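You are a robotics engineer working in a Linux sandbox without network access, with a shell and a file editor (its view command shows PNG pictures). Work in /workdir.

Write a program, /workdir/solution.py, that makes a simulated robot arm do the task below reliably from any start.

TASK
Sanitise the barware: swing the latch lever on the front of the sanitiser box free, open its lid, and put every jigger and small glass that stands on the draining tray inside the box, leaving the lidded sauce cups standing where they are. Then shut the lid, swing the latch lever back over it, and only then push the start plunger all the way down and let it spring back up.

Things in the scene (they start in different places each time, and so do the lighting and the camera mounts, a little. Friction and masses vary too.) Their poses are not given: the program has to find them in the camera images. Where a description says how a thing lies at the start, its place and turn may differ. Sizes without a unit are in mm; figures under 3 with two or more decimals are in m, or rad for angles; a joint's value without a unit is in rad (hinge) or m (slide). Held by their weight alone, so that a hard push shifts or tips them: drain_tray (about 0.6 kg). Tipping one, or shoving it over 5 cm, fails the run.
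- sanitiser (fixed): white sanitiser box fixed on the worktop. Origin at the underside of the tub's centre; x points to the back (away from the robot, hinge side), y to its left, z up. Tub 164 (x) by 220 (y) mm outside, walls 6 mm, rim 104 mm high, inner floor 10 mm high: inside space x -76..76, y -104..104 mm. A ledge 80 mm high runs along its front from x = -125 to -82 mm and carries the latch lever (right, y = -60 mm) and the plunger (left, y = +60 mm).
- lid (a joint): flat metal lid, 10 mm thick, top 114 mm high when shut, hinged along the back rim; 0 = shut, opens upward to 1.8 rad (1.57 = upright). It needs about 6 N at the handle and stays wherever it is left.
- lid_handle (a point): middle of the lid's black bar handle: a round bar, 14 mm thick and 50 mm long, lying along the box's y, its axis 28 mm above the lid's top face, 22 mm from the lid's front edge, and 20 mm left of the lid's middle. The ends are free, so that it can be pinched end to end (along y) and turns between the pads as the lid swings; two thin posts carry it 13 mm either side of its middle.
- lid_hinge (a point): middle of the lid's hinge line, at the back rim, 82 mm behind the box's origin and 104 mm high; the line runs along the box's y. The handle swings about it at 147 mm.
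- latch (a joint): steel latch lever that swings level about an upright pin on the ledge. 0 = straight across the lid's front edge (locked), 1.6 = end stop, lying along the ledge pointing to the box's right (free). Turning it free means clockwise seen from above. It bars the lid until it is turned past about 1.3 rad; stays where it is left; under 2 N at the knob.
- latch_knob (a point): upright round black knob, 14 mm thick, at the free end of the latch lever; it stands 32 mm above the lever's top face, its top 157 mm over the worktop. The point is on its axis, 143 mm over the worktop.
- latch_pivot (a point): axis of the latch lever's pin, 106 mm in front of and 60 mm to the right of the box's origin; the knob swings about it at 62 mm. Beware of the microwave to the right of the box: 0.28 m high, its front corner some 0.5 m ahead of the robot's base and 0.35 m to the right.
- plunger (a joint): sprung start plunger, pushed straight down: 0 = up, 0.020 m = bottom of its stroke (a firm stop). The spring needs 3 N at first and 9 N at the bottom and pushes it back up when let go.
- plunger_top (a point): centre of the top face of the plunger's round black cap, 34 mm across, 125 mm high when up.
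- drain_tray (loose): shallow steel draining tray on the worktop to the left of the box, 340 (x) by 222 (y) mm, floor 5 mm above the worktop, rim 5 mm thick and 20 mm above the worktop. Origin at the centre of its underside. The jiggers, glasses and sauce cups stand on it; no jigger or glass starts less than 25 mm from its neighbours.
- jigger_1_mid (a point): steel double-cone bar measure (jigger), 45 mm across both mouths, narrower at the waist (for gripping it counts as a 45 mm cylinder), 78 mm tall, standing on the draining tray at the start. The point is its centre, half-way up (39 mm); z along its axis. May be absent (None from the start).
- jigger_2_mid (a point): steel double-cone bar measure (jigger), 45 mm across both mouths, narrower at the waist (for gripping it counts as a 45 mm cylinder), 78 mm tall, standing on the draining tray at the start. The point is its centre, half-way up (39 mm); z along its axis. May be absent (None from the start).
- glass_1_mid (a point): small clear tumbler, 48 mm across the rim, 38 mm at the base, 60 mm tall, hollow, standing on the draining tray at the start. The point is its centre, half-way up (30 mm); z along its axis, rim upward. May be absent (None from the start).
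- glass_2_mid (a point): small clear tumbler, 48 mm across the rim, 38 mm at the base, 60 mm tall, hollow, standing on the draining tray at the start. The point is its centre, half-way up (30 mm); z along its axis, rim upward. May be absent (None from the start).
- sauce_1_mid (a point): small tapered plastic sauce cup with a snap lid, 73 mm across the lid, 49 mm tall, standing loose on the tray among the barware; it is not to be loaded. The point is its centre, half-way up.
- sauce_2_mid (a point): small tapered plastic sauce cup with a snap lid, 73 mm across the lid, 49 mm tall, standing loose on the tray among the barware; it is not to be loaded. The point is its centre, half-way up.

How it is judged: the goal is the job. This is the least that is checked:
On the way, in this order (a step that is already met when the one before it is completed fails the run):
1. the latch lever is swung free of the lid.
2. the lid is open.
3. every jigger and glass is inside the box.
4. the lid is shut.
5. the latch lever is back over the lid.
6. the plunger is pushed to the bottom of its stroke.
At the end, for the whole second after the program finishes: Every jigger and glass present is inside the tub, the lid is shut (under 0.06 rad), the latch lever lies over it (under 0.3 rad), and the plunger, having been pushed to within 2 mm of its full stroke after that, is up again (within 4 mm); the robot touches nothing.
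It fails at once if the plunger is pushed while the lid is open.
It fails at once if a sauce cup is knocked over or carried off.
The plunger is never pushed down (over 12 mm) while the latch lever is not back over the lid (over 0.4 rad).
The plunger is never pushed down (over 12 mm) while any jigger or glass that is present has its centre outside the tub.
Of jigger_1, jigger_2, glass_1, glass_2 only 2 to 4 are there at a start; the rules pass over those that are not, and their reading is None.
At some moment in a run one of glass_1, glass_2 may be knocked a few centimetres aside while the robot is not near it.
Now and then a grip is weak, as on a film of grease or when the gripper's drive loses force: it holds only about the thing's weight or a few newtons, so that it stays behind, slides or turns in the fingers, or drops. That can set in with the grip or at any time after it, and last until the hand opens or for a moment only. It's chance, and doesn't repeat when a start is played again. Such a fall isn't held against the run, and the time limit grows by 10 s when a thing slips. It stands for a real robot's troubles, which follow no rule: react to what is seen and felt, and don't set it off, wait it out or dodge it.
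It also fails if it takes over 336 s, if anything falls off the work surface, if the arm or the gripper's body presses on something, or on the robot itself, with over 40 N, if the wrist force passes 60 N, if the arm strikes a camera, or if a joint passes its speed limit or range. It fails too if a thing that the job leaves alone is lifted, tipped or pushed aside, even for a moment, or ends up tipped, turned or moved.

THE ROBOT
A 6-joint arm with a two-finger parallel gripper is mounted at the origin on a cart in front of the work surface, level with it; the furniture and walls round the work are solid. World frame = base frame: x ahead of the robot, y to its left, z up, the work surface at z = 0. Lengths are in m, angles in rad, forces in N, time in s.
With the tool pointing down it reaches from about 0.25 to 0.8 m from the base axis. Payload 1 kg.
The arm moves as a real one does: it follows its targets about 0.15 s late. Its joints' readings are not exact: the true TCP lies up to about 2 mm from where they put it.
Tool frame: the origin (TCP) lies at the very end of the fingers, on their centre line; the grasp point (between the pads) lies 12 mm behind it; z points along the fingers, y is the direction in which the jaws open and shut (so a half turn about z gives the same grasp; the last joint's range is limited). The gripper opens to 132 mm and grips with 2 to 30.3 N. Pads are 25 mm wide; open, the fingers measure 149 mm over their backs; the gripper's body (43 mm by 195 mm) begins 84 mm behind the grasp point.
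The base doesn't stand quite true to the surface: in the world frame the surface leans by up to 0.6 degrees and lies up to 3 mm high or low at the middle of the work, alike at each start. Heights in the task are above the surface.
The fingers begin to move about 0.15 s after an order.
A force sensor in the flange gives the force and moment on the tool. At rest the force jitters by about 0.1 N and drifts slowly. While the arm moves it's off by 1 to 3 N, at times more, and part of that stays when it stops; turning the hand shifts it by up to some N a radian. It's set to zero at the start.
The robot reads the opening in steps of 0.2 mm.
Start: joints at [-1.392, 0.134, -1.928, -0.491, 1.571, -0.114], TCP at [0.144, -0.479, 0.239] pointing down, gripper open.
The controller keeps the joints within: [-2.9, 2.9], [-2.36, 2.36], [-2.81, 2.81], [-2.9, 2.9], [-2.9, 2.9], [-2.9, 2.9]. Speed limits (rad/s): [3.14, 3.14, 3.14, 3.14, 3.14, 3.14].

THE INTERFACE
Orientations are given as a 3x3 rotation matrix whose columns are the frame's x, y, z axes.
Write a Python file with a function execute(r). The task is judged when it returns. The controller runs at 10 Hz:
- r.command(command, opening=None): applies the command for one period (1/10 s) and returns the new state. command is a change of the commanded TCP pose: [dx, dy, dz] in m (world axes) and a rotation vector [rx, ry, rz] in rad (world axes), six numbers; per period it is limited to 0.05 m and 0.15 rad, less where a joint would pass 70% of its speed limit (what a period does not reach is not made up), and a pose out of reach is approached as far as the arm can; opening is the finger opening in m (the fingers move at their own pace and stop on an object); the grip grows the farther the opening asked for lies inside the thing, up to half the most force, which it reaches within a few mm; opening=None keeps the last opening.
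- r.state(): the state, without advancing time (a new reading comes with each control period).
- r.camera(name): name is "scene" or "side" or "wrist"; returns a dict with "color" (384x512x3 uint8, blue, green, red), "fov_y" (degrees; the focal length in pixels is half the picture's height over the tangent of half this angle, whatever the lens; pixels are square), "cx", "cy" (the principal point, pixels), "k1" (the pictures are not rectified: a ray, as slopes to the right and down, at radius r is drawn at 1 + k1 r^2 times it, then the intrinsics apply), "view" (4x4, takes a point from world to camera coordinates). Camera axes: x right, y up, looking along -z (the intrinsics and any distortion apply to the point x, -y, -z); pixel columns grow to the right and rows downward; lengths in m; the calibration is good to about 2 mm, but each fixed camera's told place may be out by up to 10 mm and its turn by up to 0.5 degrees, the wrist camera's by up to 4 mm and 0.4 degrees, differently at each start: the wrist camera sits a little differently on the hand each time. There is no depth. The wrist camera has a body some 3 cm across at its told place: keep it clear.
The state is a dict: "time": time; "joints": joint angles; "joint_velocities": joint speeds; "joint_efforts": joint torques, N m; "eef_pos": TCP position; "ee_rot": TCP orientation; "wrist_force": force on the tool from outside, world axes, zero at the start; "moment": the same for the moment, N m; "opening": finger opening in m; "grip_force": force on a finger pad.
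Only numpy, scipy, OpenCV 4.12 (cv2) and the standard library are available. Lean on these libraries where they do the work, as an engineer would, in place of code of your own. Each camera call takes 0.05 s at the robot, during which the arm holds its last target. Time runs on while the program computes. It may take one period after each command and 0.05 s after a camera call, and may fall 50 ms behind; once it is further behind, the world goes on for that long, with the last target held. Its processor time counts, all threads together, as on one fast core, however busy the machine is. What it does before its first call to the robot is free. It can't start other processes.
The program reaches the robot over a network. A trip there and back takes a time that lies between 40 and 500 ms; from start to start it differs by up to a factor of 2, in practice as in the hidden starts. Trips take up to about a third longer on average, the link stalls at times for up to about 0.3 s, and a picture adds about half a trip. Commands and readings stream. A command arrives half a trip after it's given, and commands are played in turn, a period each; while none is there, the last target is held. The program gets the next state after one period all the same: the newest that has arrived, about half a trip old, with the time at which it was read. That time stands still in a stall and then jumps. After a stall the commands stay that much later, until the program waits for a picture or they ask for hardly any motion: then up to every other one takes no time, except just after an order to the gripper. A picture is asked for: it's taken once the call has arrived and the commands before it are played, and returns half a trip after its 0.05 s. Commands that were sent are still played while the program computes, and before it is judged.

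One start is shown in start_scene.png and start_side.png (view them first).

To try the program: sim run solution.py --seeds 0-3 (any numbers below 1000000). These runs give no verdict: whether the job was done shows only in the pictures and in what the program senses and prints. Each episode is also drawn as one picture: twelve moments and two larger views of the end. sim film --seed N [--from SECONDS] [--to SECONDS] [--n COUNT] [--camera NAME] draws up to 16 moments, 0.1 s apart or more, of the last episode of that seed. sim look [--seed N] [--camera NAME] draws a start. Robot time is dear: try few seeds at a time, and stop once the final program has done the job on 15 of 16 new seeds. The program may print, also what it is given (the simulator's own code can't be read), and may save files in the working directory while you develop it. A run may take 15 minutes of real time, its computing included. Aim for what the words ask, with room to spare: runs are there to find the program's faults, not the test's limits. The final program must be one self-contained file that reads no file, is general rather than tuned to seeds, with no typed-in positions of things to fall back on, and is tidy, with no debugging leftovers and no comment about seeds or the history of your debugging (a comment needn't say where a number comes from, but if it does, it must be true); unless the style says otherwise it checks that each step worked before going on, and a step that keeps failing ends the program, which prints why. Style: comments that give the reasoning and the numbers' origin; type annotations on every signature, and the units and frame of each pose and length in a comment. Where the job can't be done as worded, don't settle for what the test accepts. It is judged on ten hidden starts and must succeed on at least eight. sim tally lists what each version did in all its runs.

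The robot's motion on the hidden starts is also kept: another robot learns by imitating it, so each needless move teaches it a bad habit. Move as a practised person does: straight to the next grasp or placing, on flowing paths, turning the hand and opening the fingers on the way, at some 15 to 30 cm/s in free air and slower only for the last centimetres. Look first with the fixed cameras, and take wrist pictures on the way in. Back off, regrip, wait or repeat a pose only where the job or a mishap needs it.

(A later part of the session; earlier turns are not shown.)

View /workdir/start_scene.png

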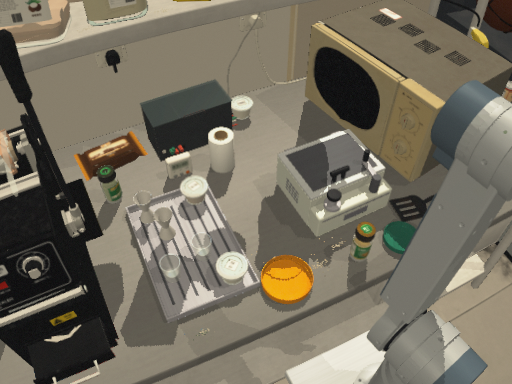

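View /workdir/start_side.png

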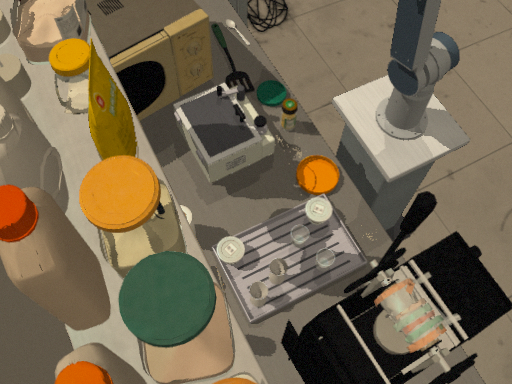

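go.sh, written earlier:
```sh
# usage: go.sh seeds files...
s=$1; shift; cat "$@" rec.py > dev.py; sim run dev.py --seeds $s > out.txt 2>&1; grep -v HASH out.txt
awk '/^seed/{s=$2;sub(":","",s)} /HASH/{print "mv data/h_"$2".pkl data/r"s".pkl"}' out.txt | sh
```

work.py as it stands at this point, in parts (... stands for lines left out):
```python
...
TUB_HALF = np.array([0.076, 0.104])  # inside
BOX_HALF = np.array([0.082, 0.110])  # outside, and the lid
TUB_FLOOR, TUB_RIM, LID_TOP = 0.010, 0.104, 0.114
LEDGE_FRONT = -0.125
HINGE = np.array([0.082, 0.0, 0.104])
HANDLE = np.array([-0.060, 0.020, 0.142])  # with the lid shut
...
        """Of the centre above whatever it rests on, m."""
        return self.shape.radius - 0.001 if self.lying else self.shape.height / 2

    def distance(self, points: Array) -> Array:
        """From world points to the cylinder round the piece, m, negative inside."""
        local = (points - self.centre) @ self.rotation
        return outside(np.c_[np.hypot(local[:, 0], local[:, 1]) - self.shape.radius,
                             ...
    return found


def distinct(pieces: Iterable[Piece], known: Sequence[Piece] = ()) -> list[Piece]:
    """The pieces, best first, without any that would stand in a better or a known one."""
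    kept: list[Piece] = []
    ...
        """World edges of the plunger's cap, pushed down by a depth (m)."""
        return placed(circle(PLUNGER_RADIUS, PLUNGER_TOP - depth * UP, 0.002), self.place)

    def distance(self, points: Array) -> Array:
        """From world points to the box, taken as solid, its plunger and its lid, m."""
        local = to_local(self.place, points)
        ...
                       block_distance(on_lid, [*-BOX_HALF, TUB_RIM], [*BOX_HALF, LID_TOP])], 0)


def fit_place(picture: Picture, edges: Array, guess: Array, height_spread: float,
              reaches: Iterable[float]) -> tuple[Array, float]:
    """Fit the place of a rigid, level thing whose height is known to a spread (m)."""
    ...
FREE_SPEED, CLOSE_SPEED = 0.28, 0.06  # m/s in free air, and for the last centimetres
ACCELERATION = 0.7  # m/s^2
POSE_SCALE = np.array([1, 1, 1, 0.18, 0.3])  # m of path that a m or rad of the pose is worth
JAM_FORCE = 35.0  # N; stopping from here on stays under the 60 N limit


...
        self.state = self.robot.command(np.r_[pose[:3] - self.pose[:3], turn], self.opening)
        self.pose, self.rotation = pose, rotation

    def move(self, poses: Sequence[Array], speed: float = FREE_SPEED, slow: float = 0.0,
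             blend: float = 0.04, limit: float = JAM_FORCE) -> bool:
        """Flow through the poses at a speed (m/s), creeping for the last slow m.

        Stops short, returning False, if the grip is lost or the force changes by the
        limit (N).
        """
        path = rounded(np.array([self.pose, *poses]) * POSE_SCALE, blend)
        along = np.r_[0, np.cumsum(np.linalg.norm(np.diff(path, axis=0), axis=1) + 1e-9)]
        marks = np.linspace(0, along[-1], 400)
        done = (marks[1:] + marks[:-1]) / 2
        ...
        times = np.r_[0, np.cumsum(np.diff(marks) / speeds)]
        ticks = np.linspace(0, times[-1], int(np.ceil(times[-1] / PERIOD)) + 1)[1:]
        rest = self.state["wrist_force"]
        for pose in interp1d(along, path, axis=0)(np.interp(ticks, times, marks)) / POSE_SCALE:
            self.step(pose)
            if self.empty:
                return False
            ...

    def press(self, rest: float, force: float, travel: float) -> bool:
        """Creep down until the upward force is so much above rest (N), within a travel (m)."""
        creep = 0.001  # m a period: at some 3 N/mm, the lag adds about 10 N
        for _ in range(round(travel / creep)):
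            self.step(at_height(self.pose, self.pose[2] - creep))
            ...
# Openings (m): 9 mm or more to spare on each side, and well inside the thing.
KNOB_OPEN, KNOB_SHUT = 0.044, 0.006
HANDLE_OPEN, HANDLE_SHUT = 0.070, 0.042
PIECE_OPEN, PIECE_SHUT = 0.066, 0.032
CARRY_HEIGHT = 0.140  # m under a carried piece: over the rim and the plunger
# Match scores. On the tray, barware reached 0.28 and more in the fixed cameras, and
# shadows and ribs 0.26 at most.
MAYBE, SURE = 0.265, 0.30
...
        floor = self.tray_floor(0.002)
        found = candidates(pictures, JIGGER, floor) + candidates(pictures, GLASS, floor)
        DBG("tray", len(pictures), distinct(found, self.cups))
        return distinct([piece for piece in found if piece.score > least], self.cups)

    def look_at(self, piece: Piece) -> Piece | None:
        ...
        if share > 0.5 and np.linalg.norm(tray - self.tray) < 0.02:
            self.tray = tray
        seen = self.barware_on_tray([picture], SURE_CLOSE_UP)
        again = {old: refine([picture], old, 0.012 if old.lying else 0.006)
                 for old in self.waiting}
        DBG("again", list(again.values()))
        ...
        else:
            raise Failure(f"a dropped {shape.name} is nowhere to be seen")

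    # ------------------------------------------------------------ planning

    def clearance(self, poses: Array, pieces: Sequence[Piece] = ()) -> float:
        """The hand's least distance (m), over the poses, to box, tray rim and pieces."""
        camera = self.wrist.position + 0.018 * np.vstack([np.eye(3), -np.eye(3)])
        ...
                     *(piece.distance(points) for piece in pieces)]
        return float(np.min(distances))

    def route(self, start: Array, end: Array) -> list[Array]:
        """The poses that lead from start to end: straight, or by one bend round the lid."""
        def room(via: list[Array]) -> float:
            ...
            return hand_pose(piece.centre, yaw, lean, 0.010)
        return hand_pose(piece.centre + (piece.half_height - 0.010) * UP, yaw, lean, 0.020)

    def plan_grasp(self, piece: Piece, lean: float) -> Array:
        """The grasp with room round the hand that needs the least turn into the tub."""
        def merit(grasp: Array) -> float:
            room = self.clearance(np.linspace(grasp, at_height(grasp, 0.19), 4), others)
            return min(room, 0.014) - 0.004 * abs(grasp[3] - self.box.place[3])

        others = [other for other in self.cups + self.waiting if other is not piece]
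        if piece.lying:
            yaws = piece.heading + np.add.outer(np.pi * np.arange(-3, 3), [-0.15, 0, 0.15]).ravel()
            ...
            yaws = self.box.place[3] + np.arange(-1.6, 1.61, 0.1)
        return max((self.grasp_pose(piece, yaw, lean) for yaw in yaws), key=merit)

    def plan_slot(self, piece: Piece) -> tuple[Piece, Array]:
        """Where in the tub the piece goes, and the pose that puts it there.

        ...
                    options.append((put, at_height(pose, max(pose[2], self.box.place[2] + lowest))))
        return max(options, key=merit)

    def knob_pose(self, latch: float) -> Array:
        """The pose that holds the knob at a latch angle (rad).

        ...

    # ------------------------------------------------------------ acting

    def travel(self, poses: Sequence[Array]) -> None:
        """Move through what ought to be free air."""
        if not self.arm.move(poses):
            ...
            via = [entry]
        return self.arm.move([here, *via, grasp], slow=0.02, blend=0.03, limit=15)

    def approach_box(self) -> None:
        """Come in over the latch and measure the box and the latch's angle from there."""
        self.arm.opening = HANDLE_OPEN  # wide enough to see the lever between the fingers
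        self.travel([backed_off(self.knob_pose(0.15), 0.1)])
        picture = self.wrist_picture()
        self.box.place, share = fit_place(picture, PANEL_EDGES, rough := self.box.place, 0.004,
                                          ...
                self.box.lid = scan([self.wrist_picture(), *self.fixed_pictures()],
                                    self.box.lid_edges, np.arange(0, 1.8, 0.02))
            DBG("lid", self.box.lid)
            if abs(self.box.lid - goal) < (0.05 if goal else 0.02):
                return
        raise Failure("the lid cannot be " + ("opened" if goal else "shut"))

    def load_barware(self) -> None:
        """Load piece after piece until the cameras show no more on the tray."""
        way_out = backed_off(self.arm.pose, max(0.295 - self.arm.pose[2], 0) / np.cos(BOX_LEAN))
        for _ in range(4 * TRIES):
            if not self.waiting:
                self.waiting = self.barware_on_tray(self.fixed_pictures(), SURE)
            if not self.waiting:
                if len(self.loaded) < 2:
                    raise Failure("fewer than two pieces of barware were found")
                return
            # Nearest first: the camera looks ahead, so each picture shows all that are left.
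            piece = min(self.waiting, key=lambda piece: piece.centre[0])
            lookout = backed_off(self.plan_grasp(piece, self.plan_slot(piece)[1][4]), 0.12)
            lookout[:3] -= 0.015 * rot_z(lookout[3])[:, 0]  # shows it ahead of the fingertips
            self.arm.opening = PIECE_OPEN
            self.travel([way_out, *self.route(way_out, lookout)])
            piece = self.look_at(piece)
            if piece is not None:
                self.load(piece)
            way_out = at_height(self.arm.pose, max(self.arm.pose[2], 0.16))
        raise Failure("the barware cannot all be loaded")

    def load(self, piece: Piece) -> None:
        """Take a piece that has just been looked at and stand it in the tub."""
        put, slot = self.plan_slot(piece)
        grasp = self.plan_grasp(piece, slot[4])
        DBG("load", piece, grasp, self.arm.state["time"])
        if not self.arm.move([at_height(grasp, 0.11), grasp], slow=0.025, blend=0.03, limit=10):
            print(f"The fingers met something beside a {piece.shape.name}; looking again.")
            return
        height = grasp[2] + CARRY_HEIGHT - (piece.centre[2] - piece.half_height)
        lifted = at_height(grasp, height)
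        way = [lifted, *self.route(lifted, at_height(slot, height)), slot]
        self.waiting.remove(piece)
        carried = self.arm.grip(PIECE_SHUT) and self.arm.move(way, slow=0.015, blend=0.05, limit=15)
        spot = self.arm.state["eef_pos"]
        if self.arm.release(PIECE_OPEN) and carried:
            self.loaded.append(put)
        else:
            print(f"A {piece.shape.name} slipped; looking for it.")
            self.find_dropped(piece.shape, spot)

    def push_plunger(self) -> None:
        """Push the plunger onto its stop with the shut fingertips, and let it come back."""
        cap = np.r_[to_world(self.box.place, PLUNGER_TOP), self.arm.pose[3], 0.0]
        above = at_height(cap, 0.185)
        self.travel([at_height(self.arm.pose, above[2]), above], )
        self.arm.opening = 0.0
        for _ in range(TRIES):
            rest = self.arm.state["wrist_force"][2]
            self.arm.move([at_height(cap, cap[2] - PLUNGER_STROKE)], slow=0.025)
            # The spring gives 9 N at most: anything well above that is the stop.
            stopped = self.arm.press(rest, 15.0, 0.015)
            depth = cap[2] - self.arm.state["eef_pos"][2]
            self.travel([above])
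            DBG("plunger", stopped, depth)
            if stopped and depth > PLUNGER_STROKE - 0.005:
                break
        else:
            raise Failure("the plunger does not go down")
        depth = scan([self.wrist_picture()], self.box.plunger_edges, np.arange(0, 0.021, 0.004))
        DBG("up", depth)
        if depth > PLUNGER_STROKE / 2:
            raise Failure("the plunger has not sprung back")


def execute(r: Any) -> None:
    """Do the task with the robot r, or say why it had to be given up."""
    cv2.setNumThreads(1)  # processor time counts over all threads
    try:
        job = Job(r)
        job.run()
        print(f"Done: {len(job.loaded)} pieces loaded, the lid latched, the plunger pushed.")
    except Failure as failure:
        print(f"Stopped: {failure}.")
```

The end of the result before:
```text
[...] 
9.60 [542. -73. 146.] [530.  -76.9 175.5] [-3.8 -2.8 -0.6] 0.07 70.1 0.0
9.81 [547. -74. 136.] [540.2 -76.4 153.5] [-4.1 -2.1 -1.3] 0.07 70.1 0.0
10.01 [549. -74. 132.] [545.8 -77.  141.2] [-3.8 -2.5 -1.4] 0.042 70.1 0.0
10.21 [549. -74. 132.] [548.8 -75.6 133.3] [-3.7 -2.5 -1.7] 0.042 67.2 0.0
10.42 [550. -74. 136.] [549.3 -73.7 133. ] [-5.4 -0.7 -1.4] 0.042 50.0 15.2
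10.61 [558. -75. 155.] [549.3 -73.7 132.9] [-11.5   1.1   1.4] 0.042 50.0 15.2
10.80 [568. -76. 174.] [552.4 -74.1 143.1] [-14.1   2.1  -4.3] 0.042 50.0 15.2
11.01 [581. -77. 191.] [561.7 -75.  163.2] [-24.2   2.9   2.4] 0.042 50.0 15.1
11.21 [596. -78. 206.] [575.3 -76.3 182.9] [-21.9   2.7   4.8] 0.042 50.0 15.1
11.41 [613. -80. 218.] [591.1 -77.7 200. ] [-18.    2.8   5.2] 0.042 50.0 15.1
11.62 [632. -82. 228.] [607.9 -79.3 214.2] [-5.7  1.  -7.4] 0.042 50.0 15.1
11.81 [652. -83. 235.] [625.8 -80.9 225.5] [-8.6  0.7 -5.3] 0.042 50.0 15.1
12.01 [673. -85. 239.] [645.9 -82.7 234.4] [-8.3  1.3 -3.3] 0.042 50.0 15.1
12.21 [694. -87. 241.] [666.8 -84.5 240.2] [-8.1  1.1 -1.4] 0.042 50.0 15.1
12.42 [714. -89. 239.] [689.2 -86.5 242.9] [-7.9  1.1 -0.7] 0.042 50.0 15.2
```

View /workdir/pics/part_0_6.png

View /workdir/pics/part_1_6.png

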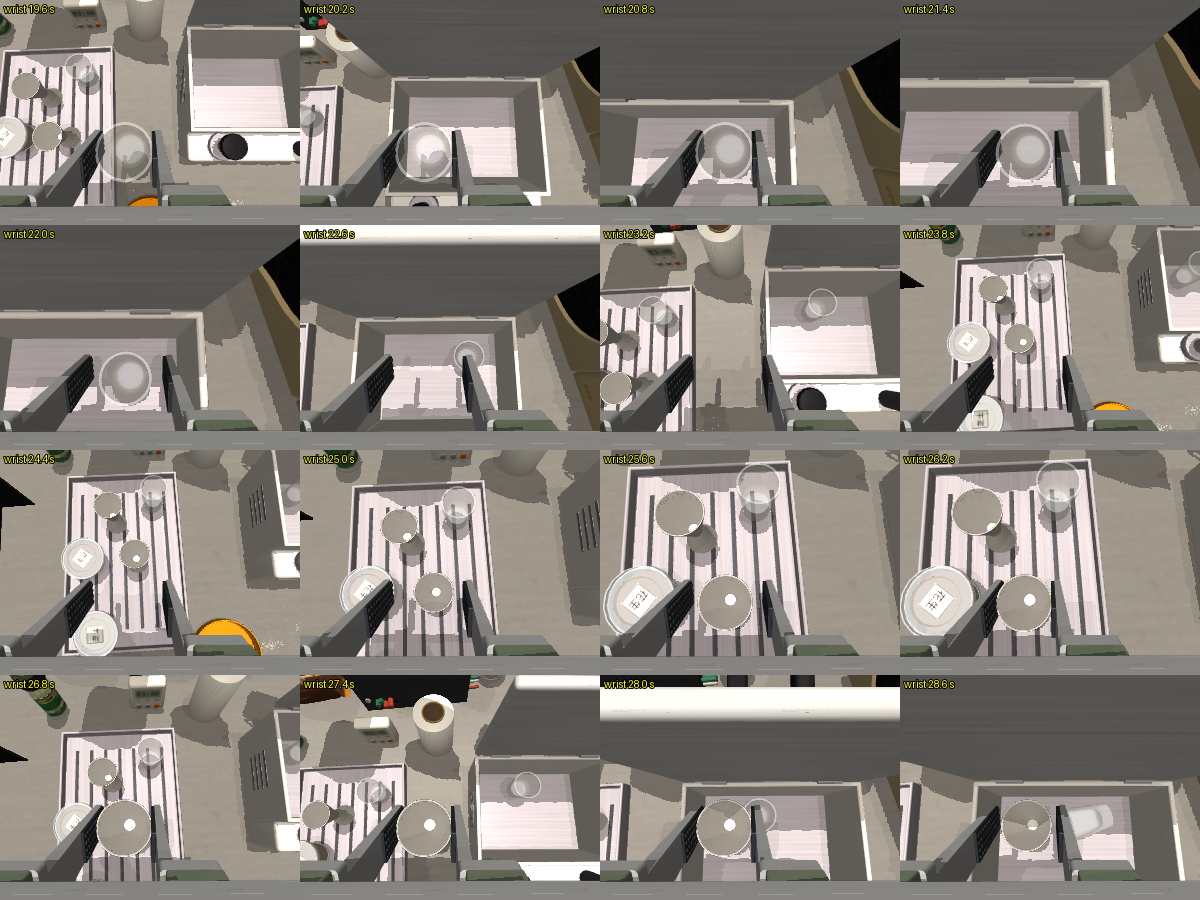

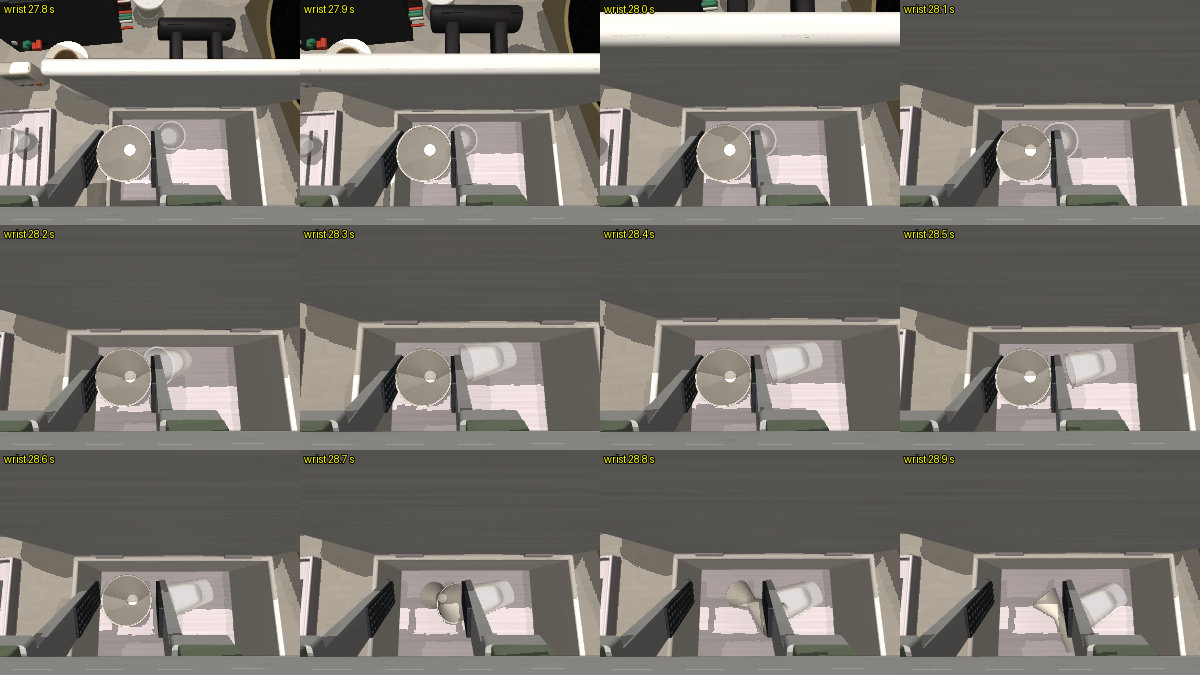

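```bash
cd /workdir; cat > ed.py <<'E'
s=open('work.py').read()
def rep(a,b):
    global s
    assert s.count(a)==1,(s.count(a),a); s=s.replace(a,b)
def between(a,b,new):
    global s
    assert s.count(a)==1,(s.count(a),a); i=s.index(a);j=s.index(b,i+1);s=s[:i]+new+s[j:]
def save(): open('work.py','w').write(s)
E
python3 - <<'E'
from ed import *
rep("LEDGE_FRONT = -0.125","LEDGE_FRONT, LEDGE_TOP = -0.125, 0.080")
between('''    def distance(self, points: Array) -> Array:
        """From world points to the box''','def fit_place','''    def covers(self, points: Array) -> Array:
        """Whether world points (m) lie in or over the tub."""
        return np.all(np.abs(to_local(self.place, points)[..., :2]) < BOX_HALF, axis=-1)

    def floor(self, step: float) -> Array:
        """World points, a step (m) apart, wherever a piece can rest in the tub."""
        return to_world(self.place, grid(TUB_HALF - 0.02, step) + TUB_FLOOR * UP)

    def distance(self, points: Array) -> Array:
        """From world points to the nearest of tub, ledge, plunger, freed latch and lid, m."""
        local = to_local(self.place, points)
        on_lid = (local - HINGE) @ lid_turn(self.lid) + HINGE
        tub = np.maximum(block_distance(local, [*-BOX_HALF, 0], [*BOX_HALF, TUB_RIM]),
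                         (TUB_HALF - np.abs(local[:, :2])).min(1))
        cap, knob = (radius * np.array([1, 1, 0]) for radius in (PLUNGER_RADIUS, 0.012))
        return np.min([
            tub,
            block_distance(local, [LEDGE_FRONT, -BOX_HALF[1], 0],
                           [-BOX_HALF[0], BOX_HALF[1], LEDGE_TOP]),
            block_distance(local, PLUNGER_TOP * [1, 1, 0] - cap, PLUNGER_TOP + cap),
            block_distance(local, LATCH_PIVOT - [0, LATCH_RADIUS, 0] - knob,
                           LATCH_PIVOT + KNOB_TOP * UP + knob),
            block_distance(on_lid, [*-BOX_HALF, TUB_RIM], [*BOX_HALF, LID_TOP])], axis=0)


''')
# arm
between("    def move(self","        path = rounded(np.array([self.pose",'''    def move(self, poses: Sequence[Array], speed: float = FREE_SPEED, slow: float = 0.0,
             blend: float = 0.04, limit: float = JAM_FORCE, opening: float | None = None) -> bool:
        """Flow through the poses at a speed (m/s), creeping for the last slow m.

        The fingers go to the opening (m) on the way, once the first pose has taken them
        clear. Stops short, returning False, if the grip is lost or the force changes by
        the limit (N).
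        """
''')
rep('''        for pose in interp1d(along, path, axis=0)(np.interp(ticks, times, marks)) / POSE_SCALE:
''','''        first_leg = np.linalg.norm((poses[0] - self.pose) * POSE_SCALE)
        stops = np.interp(ticks, times, marks)
        for stop, pose in zip(stops, interp1d(along, path, axis=0)(stops) / POSE_SCALE):
            if opening is not None and stop >= first_leg:
                self.opening = opening
''')
rep("creep = 0.001  # m a period: at some 3 N/mm, the lag adds about 10 N","creep = 0.0007  # m a period: at some 4 N/mm, three periods' lag add under 10 N")
rep("JAM_FORCE = 35.0  # N; stopping from here on stays under the 60 N limit","JAM_FORCE = 40.0  # N: above the 30 N that swinging the lid can raise, under the 60 N limit")
rep("PIECE_OPEN, PIECE_SHUT = 0.066, 0.032\n","PIECE_OPEN, PIECE_SHUT = 0.066, 0.032\nPIECE_FREE = 0.057  # just enough to let go, as room is short in the tub\n")
between("        again = {old: refine","    # ------------------------------------------------------------ planning",'''        now = self.unmoved(picture, self.waiting)
        # From straight above the two kinds look alike, so a known piece keeps its kind.
        new = distinct(seen, list(now.values()))
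        for old in self.waiting:
            near = [other for other in new if np.linalg.norm(other.centre - old.centre) < 0.09]
            if old not in now and near:
                now[old] = near[0]
                new.remove(near[0])
        hidden = [old for old in self.waiting
                  if old not in now and old is not piece and old.score > SURE]
        self.waiting = [*now.values(), *new, *hidden]
        return now.get(piece)

    def unmoved(self, picture: Picture, pieces: Iterable[Piece]) -> dict[Piece, Piece]:
        """Those pieces that a close-up shows about where they were, each as measured anew."""
        again = {old: refine([picture], old, 0.009) for old in pieces}
        DBG("again", list(again.values()))
        return {old: new for old, new in again.items()
                if new.score > (SURE_TIPPED if new.tip else SURE_CLOSE_UP)}

    def look_in_tub(self, picture: Picture) -> None:
        """Update the loaded pieces, which may have been knocked aside or over."""
        now = self.unmoved(picture, self.loaded)
        for old in self.loaded:
            if old not in now:
                found = distinct(any_way_up([picture], old.shape, self.box.floor), [*now.values()])
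                DBG("tub", found)
                now[old] = found[0] if found and found[0].score > SURE_TIPPED else old
        self.loaded = list(now.values())

    def find_lost(self, shape: Shape, spot: Array) -> bool:
        """Look all round a world spot (m) for a piece that fell, and note where it is."""
        def ground(step: float) -> Array:
            points = [*spot[:2], self.tray[2]] + grid(0.2, step)
            on_tray = np.all(np.abs(to_local(self.tray, points)[:, :2]) < TRAY_HALF, axis=1)
            points[on_tray, 2] += TRAY_FLOOR
            return points[(self.box.distance(points) > 0.015) & ~self.box.covers(points)]

        over = to_world(self.box.place, [0, 0.02, 0]) if self.box.covers(spot) else spot
        lookout = np.r_[over[0] - 0.05, over[1], 0.21, self.box.place[3], 0.25]
        while self.clearance(lookout[None]) < 0.02 and lookout[0] > over[0] - 0.2:
            lookout[0] -= 0.02
        raised = at_height(self.arm.pose, max(self.arm.pose[2], CLEAR_HEIGHT))
        self.travel([raised, *self.route(raised, lookout)], 0.13)  # fingers out of the picture
        close_up = self.wrist_picture()
        found = any_way_up([close_up, *self.fixed_pictures()], shape, ground)
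        if self.box.distance(spot[None] * [1, 1, 0])[0] < 0.1:
            found += any_way_up([close_up], shape, self.box.floor)
        found = distinct(found, self.cups + self.waiting + self.loaded)
        DBG("dropped", spot, found[:5])
        if not found or found[0].score < SURE_TIPPED:
            return False
        (self.loaded if self.box.covers(found[0].centre) else self.waiting).append(found[0])
        return True

''')
rep("def distinct(",'''def any_way_up(pictures: Sequence[Picture], shape: Shape,
               ground: Callable[[float], Array]) -> list[Piece]:
    """Matches of a shape standing, lying or upside down on the world points ground(step)."""
    return [piece for tip, step in ((0.0, 0.002), (np.pi / 2, 0.004), (np.pi, 0.004))
            for piece in candidates(pictures, shape, ground(step), tip, 10)]


def distinct(''')
between("    def clearance(","    def route(",'''    def hand_points(self, poses: Array, opening: float) -> Array:
        """World points (m) that fill the hand, its camera and the wrist at each of the poses."""
        camera = self.wrist.position + 0.018 * np.vstack([np.eye(3), -np.eye(3)])
        wrist = circle(0.04, -0.22 * UP, 0.04)[:, 0]  # the arm's last link, roughly
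        hand = np.vstack([*hand_blocks(opening), camera, wrist])
        rotations = hand_rotation(poses[:, 3], poses[:, 4])
        return (hand @ rotations.transpose(0, 2, 1) + poses[:, None, :3]).reshape(-1, 3)

    def distance(self, points: Array, pieces: Sequence[Piece]) -> Array:
        """From world points to the nearest of the box, the tray's rim and the pieces, m."""
        local = to_local(self.tray, points)
        to_rim = np.abs((np.abs(local[:, :2]) - TRAY_HALF).max(1) + 0.0025) - 0.0025
        to_machine = TRAY_HALF[1] + 0.07 - local[:, 1]  # a tall one stands left of the tray
        return np.min([self.box.distance(points), outside(np.c_[to_rim, local[:, 2] - TRAY_RIM]),
                       to_machine, *(piece.distance(points) for piece in pieces)], axis=0)

    def clearance(self, poses: Array, pieces: Sequence[Piece] = ()) -> float:
        """The open hand's least distance (m) to anything, over the poses."""
        return float(self.distance(self.hand_points(poses, PIECE_OPEN), pieces).min())

''')
between("    def plan_grasp(","        def merit(grasp",'''    def plan_grasp(self, piece: Piece) -> Array:
        """The grasp with room round the hand that needs the least turn into the tub."""
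''')
rep("        others = [other for other in self.cups","        lean = BACK_ROW_LEAN if len(self.loaded) < 2 and not piece.lying else FRONT_ROW_LEAN\n        others = [other for other in self.cups")
between("    def plan_slot(","    def knob_pose",'''    def plan_slot(self, piece: Piece, lean: float) -> tuple[Piece, Array]:
        """Where in the tub a piece held at a lean (rad) goes, and the pose that puts it there.

        Two rows of two leave room for the fingers, the back row first. If something has
        shifted into the way, the roomiest spot and turn are taken instead.
        """
        def roomiest(spots: Array, turn: float) -> tuple[float, Piece, Array]:
            put = replace(piece, centre=piece.half_height * UP, heading=self.box.place[3] + turn)
            pose = self.grasp_pose(put, put.heading, lean)
            # The finger carriages reach over the side walls and must stay above them.
            lowest = TUB_RIM + 0.006 - 0.081 * np.cos(lean) + 0.016 * np.sin(lean)
            pose[2] = max(pose[2], lowest - TUB_FLOOR)
            body = np.vstack([put.outline(np.ones(3))[::3, 0],
                              self.hand_points(pose[None], PIECE_FREE)])
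            rooms = self.distance((spots[:, None] + body).reshape(-1, 3), self.loaded)
            rooms = rooms.reshape(len(spots), -1).min(1)
            spot = spots[rooms.argmax()]
            return rooms.max(), replace(put, centre=put.centre + spot), pose + [*spot, 0, 0]

        row = 0.034 if lean == BACK_ROW_LEAN else -0.030 if piece.lying else -0.038  # m, box x
        for side in (-0.05, 0.05):
            room, put, pose = roomiest(to_world(self.box.place, [[row, side, TUB_FLOOR]]), 0.0)
            if room > 0.005:
                return put, pose
        options = (roomiest(self.box.floor(0.006), turn) for turn in (0, 0.4, -0.4, 0.8, -0.8))
        room, put, pose = max(options, key=lambda option: min(option[0], 0.006))
        DBG("slot", room, to_local(self.box.place, put.centre), pose)
        return put, pose

''')
between("    def travel(","    def approach_box",'''    def travel(self, poses: Sequence[Array], opening: float | None = None) -> None:
        """Move through what ought to be free air, going to the opening (m) on the way."""
        if not self.arm.move(poses, opening=opening):
            raise Failure("the hand ran into something")

    def reach(self, grasp: Array, opening: float) -> bool:
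        """Rise from where the hand is and slide, at an opening (m), onto knob or handle."""
        # The handle of an open lid is behind it, so the way there leads over its edge.
        over_lid = self.box.lid > 1.0
        entry = backed_off(grasp, 0.075 if over_lid else 0.055)
        raised = at_height(self.arm.pose, max(self.arm.pose[2], entry[2]))
        if over_lid:
            raised[4] = BOX_LEAN
        return self.arm.move([raised, entry, grasp], slow=0.02, blend=0.03, limit=15,
                             opening=opening)

''')
rep('''        self.arm.opening = HANDLE_OPEN  # wide enough to see the lever between the fingers
''','''        self.arm.opening = HANDLE_OPEN  # wide enough to show the lever between the fingers
''')
rep('''            if abs(self.box.lid - goal) < (0.05 if goal else 0.02):''','''            self.box.lid = max(self.box.lid, 0.0)
            if abs(self.box.lid - goal) < (0.04 if goal else 0.015):''')
between("    def load_barware","def execute",'''    def load_barware(self) -> None:
        """Load piece after piece until the cameras show no more on the tray."""
        over_lid = 0.295  # m, world: the fingertips clear the open lid's edge by 2 cm
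        way_out = backed_off(self.arm.pose, max(over_lid - self.arm.pose[2], 0) / np.cos(BOX_LEAN))
        mistaken: list[Piece] = []
        for _ in range(4 * TRIES):
            if not self.waiting:
                self.waiting = distinct(self.barware_on_tray(self.fixed_pictures(), MAYBE), mistaken)
            if not self.waiting:
                if len(self.loaded) < 2:
                    raise Failure("fewer than two pieces of barware were found")
                return
            # The tall jiggers go first, into the back row, which leaves the hand more room.
            # Of a kind the nearest goes first, as the camera then also sees those beyond.
            sought = min(self.waiting, key=lambda piece: (piece.lying, -piece.shape.height,
                                                          piece.centre[0]))
            lookout = backed_off(self.plan_grasp(sought), 0.12)
            lookout[:3] -= 0.015 * rot_z(lookout[3])[:, 0]  # shows it ahead of the fingertips
            self.travel([way_out, *self.route(way_out, lookout)], PIECE_OPEN)
            piece = self.look_at(sought)
            if piece is not None:
                self.load(piece)
            elif sought.score < SURE:
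                mistaken.append(sought)
            elif not self.find_lost(sought.shape, sought.centre):
                raise Failure(f"a {sought.shape.name} is no longer to be seen")
            way_out = at_height(self.arm.pose, max(self.arm.pose[2], CLEAR_HEIGHT))
        raise Failure("the barware cannot all be loaded")

    def load(self, piece: Piece) -> None:
        """Take a piece that has just been looked at and put it in the tub."""
        grasp = self.plan_grasp(piece)
        DBG("load", piece, grasp, self.arm.state["time"])
        if not self.arm.move([at_height(grasp, 0.11), grasp], slow=0.025, blend=0.03, limit=10):
            print(f"The fingers met something beside a {piece.shape.name}; looking again.")
            return
        put = self.carry(piece) if self.arm.grip(PIECE_SHUT) else None
        spot = self.arm.state["eef_pos"]
        if self.arm.release(PIECE_FREE) and put is not None:
            self.waiting.remove(piece)
            self.loaded.append(put)
            return
        print(f"A {piece.shape.name} slipped; looking for it.")
        if np.linalg.norm((spot - grasp[:3])[:2]) > 0.02:  # else it has stayed behind
            self.waiting.remove(piece)
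            if not self.find_lost(piece.shape, spot):
                raise Failure(f"a dropped {piece.shape.name} is nowhere to be seen")

    def carry(self, piece: Piece) -> Piece | None:
        """Bring the gripped piece down in the tub; the piece as it is there, None if lost."""
        height = self.arm.pose[2] + CARRY_HEIGHT - (piece.centre[2] - piece.half_height)
        lean = self.arm.pose[4]
        # Glasses get knocked about and lying things roll; standing jiggers stay put.
        unsure = any(other.shape is GLASS or other.lying for other in self.loaded)
        for _ in range(TRIES):
            if unsure:
                # From over the left wall the piece in the hand hides nothing of the tub.
                beside = to_world(self.box.place, [-0.02, 0.125, 0])
                lookout = np.r_[beside[:2], height, self.box.place[3], lean]
                lifted = at_height(self.arm.pose, height)
                if not self.arm.move([lifted, *self.route(lifted, lookout)], blend=0.05):
                    return None
                self.look_in_tub(self.wrist.take(self.arm.state["opening"]))
            put, slot = self.plan_slot(piece, lean)
            lifted = at_height(self.arm.pose, height)
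            way = [lifted, *self.route(lifted, at_height(slot, height)), slot]
            if self.arm.move(way, slow=0.015, blend=0.05, limit=15):
                return put
            if self.arm.empty:
                return None
            if np.linalg.norm(self.arm.state["eef_pos"] - slot[:3]) < 0.025:
                return put  # it had slid down in the fingers and met the floor early
            print(f"The {piece.shape.name} met something on its way in; looking again.")
            unsure = True
        raise Failure("there is no room in the tub")

    def push_plunger(self) -> None:
        """Push the plunger onto its stop with the shut fingertips, and let it come back."""
        cap = np.r_[to_world(self.box.place, PLUNGER_TOP), self.arm.pose[3], 0.0]
        above = at_height(cap, KNOB_TOP + 0.03)
        for _ in range(TRIES):
            rest = self.arm.state["wrist_force"][2]
            self.arm.move([at_height(self.arm.pose, above[2]), above,
                           at_height(cap, cap[2] - PLUNGER_STROKE)],
                          slow=PLUNGER_STROKE + 0.005, blend=0.025, opening=0.0)
            # The spring gives 9 N at most: anything well above that is the stop.
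            stopped = self.arm.press(rest, 16.0, 0.015)
            depth = cap[2] - self.arm.state["eef_pos"][2]
            self.travel([above])
            DBG("plunger", rest, stopped, depth)
            if stopped and depth > PLUNGER_STROKE - 0.005:
                break
        else:
            raise Failure("the plunger does not go down")
        depth = scan([self.wrist_picture()], self.box.plunger_edges, np.arange(0, 0.021, 0.004))
        DBG("up", depth)
        if depth > PLUNGER_STROKE / 2:
            raise Failure("the plunger has not sprung back")


''')
rep("CARRY_HEIGHT = ","CLEAR_HEIGHT = 0.160  # m under the empty fingers: over the rim and the plunger\nCARRY_HEIGHT = ")
rep('''        return distinct([piece for piece in found if piece.score > least], self.cups)''','''        found = distinct([piece for piece in found if piece.score > least], self.cups)
        return found[:4]  # there are no more than that''')
save()
E
time sh go.sh 6-9 work.py dbg.py
```

```text
seed 6: ran (63.69 s, 3.32 s of it while the program computed)
  peaks (forces smoothed over 0.04 s; joint_speed as a share of its limit): {'wrist_N': 48.04, 'joint_speed': 0.45}
  printed:
       tray 2 [g0.37@428,198, j0.36@595,252, g0.35@634,176, j0.32@514,213, g0.27@465,225]
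       box [ 0.576  -0.1187  0.0028 -0.0498] [-0.0096 -0.007   0.    ] 0.9771 0.24
       lid 1.5
       trayfit [0.5168 0.2307 0.0024 0.0053] [-0.0009 -0.0004  0.0024  0.0063] 0.7513
       tray 1 [g0.54@509,208, g0.49@595,249, g0.47@623,170, g0.42@421,191]
       again [g0.48@421,190, j0.48@586,245, g0.50@624,171, j0.49@507,206]
       load j0.49@507,206 [ 0.5153  0.2057  0.0547 -0.0498  0.42  ] 15.3083
       slot 0.0255 [0.    0.    0.049] [ 0.5842 -0.1192  0.0626 -0.0498  0.42  ]
       trayfit [0.5174 0.2306 0.0031 0.0038] [ 0.0006 -0.0001  0.0006 -0.0015] 0.8667
       tray 1 [g0.55@590,247, g0.39@626,171]
       again [g0.00@410,180, j0.52@588,245, g0.45@626,170]
       load j0.52@588,245 [ 0.5964  0.2446  0.0547 -0.0498  0.42  ] 23.1417
       slot 0.0066 [0.042 0.06  0.049] [ 0.6291 -0.0613  0.0626 -0.0498  0.42  ]
       trayfit [0.5206 0.2309 0.0027 0.0049] [ 0.0032  0.0003 -0.0003  0.001 ] 0.8947
       tray 1 [g0.44@437,245]
       again [g0.02@616,180, g0.10@412,191]
       load g0.44@437,245 [ 0.4391  0.2445  0.0379 -0.3498  0.14  ] 30.7333
       slot 0.0084 [-0.042  0.054  0.04 ] [ 0.5396 -0.0629  0.043  -0.0498  0.14  ]
       trayfit [0.5176 0.2298 0.0038 0.0056] [-0.0029 -0.0011  0.0011  0.0007] 0.9804
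       tray 1 [g0.41@627,170, g0.24@635,251, j0.20@535,245, g0.18@586,144]
       again [g0.42@627,171]
       load g0.42@627,171 [ 0.6292  0.1693  0.0352 -0.4498  0.14  ] 38.35
       again [j0.47@576,-118, j0.51@620,-58, g0.51@541,-60]
       slot 0.0083 [-0.042 -0.054  0.04 ] [ 0.5342 -0.1707  0.043  -0.0498  0.14  ]
       tray 2 [j0.15@649,293]
       lid -0.008
       plunger 0.2766 True 0.0248
       up 0.016
    Stopped: the plunger has not sprung back.
seed 7: ran (60.21 s, 3.21 s of it while the program computed)
  peaks (forces smoothed over 0.04 s; joint_speed as a share of its limit): {'wrist_N': 50.66, 'joint_speed': 0.45}
  printed:
       tray 2 [g0.48@400,170, g0.47@419,257, j0.43@498,177, j0.42@624,294]
       box [ 0.5734 -0.0742  0.002  -0.1076] [ 0.0033 -0.0051  0.    ] 0.9923 0.088
       lid 1.5
       trayfit [0.5196 0.23   0.0017 0.0072] [0.0014 0.0011 0.0017 0.0073] 0.6935
       tray 1 [g0.70@639,301, g0.68@504,175, g0.67@404,163, g0.49@423,253]
       again [g0.69@404,164, g0.52@423,253, j0.55@501,173, j0.61@627,291]
       load j0.55@501,173 [ 0.5093  0.1721  0.0547 -0.1076  0.42  ] 14.8833
       slot 0.0255 [ 0.012 -0.     0.049] [ 0.5934 -0.0764  0.0618 -0.1076  0.42  ]
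       trayfit [0.5177 0.2301 0.0025 0.0054] [-0.0019  0.      0.0008 -0.0018] 0.5877
       tray 1 [g0.64@632,293]
       again [g0.00@393,154, g0.00@412,242, j0.63@629,291]
       load j0.63@629,291 [ 0.6373  0.2901  0.0547 -0.1076  0.42  ] 22.1917
       slot 0.007 [-0.036  0.06   0.049] [ 0.5522 -0.0115  0.0618 -0.1076  0.42  ]
       trayfit [0.5194 0.2308 0.0017 0.0061] [ 0.0017  0.0007 -0.0009  0.0007] 0.773
       tray 1 [g0.52@404,163, g0.45@421,252]
       again [g0.56@404,163, g0.46@421,253]
       load g0.56@404,163 [ 0.4066  0.1616  0.0352 -0.5076  0.14  ] 29.1667
       trayfit [0.52   0.231  0.0017 0.0055] [ 0.0006  0.0002  0.0001 -0.0006] 0.9048
       tray 1 [g0.64@377,228, j0.23@397,267]
       again [g0.12@415,245]
       load g0.64@377,228 [ 0.3798  0.2274  0.0369 -0.1076  0.14  ] 36.3917
       again [j0.53@587,-73, j0.46@543,-9, g0.53@531,-118]
       slot 0.0016 [ 0.042 -0.06   0.04 ] [ 0.6115 -0.1387  0.0422 -0.1076  0.14  ]
       tray 2 [j0.21@485,272, j0.17@553,203]
       lid -0.02
       plunger -0.4332 True 0.0237
       up 0.024
    Stopped: the plunger has not sprung back.
seed 8: ran (63.96 s, 3.29 s of it while the program computed)
  peaks (forces smoothed over 0.04 s; joint_speed as a share of its limit): {'wrist_N': 50.11, 'joint_speed': 0.45}
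  printed:
       tray 2 [g0.43@432,245, j0.35@397,171, g0.31@487,174, j0.31@619,267, j0.22@431,195]
       box [ 0.5834 -0.0625  0.0027  0.1118] [-0.0057  0.0081  0.    ] 0.9843 0.2
       lid 1.5
       trayfit [ 0.5194  0.2292  0.0023 -0.001 ] [ 0.0015 -0.0013  0.0023  0.0023] 0.7608
       tray 1 [g0.56@396,180, g0.49@433,313, g0.41@482,181, j0.29@569,163]
       again [g0.04@436,260, j0.55@394,178, g0.44@482,182, j0.16@613,272]
       load j0.55@394,178 [0.4018 0.1794 0.0547 0.1118 0.42  ] 15.6417
       slot 0.0255 [0.    0.    0.049] [ 0.5915 -0.0616  0.0625  0.1118  0.42  ]
       trayfit [ 0.5177  0.2307  0.0028 -0.0019] [-0.0017  0.0014  0.0005 -0.0009] 0.6435
       tray 1 [g0.64@618,276, g0.25@572,275]
       again [g0.04@493,190, g0.00@422,303, j0.61@615,273]
       load j0.61@615,273 [0.6231 0.2741 0.0547 0.1118 0.42  ] 23.0167
       slot 0.0066 [ 0.042 -0.06   0.049] [ 0.6399 -0.1165  0.0625  0.1118  0.42  ]
       trayfit [ 0.5179  0.2306  0.0026 -0.0031] [ 0.0002 -0.0001 -0.0002 -0.0013] 0.8252
       tray 1 [g0.51@435,315, g0.43@483,182]
       again [g0.48@483,181, g0.50@434,317]
       load g0.50@434,317 [0.4352 0.3198 0.0375 1.1118 0.14  ] 31.4083
       slot 0.0084 [-0.042 -0.054  0.04 ] [ 0.5504 -0.1205  0.0429  0.1118  0.14  ]
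       trayfit [0.5211 0.2297 0.0029 0.    ] [ 0.0033 -0.0009  0.0003  0.0032] 0.8291
       tray 1 [g0.52@484,183]
       again [g0.55@484,183]
       load g0.55@484,183 [0.4865 0.1835 0.0352 0.1118 0.14  ] 39.5
       again [j0.53@584,-62, j0.57@630,-114, g0.51@547,-119]
       slot 0.0091 [-0.042  0.054  0.04 ] [ 0.5384 -0.0132  0.0429  0.1118  0.14  ]
       tray 2 [j0.20@568,186]
       lid -0.02
       plunger -0.2326 True 0.0245
       up 0.0144
    Stopped: the plunger has not sprung back.
seed 9: ran (61.3 s, 3.56 s of it while the program computed)
  peaks (forces smoothed over 0.04 s; joint_speed as a share of its limit): {'wrist_N': 59.05, 'joint_speed': 0.52}
  printed:
       tray 2 [g0.56@575,256, g0.44@396,270, j0.41@411,191, j0.31@486,197]
       box [ 0.5658 -0.1032  0.0028  0.1114] [ 0.0001 -0.0118  0.    ] 0.9848 0.184
       lid 1.5
       trayfit [0.5202 0.2305 0.0029 0.0043] [0.0003 0.0029 0.0029 0.0016] 0.8198
       tray 1 [g0.62@416,186, g0.53@574,246, g0.51@395,260, j0.47@485,185]
       again [g0.62@577,248, g0.55@396,262, j0.56@412,185, j0.52@486,186]
       load j0.56@412,185 [0.4206 0.1857 0.0547 0.1114 0.42  ] 14.6833
       slot 0.0255 [ 0.006 -0.     0.049] [ 0.5799 -0.1016  0.0626  0.1114  0.42  ]
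       trayfit [0.5212 0.2305 0.0033 0.0039] [ 0.001  -0.      0.0004 -0.0004] 0.8241
       tray 1 [g0.62@489,189, g0.47@575,246]
       again [g0.53@577,249, g0.12@387,251, j0.57@486,186]
       load j0.57@486,186 [0.4946 0.1873 0.0547 0.1114 0.42  ] 21.85
       slot 0.007 [-0.036  0.06   0.049] [ 0.5315 -0.0466  0.0626  0.1114  0.42  ]
       trayfit [0.5213 0.2313 0.0029 0.0018] [ 0.0002  0.0008 -0.0004 -0.002 ] 1.0065
       tray 1 [g0.49@398,264, j0.24@529,246, g0.22@548,163]
       again [g0.15@567,248, g0.53@397,262]
       load g0.53@397,262 [0.3996 0.2625 0.0352 0.1114 0.14  ] 29.0
       trayfit [0.519  0.2309 0.0032 0.0021] [-0.0023 -0.0003  0.0003  0.0002] 0.8506
       tray 1 [g0.48@577,247]
       again [g0.53@576,247]
       load g0.53@576,247 [0.5791 0.2475 0.0352 0.1114 0.14  ] 36.4
       again [j0.52@572,-104, j0.57@525,-46, g0.11@533,-164]
       tub [g0.50@523,-119, g0.48@585,-28/t1.6 h1.74, g0.36@556,-147/t3.1 h0.00]
       slot 0.0049 [ 0.   -0.06  0.04] [ 0.5742 -0.1606  0.043   0.9114  0.14  ]
       tray 2 [j0.17@588,303]
       lid -0.02
       plunger -1.84 True 0.0249
       up 0.0152
    Stopped: the plunger has not sprung back.
seed 6 drawn, picture: /workdir/pics/film_28_6.png
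seed 7 drawn, picture: /workdir/pics/film_28_7.png
seed 8 drawn, picture: /workdir/pics/film_28_8.png
seed 9 drawn, picture: /workdir/pics/film_28_9.png
4 run

real	2m15.277s
user	0m0.062s
sys	0m0.012s
```

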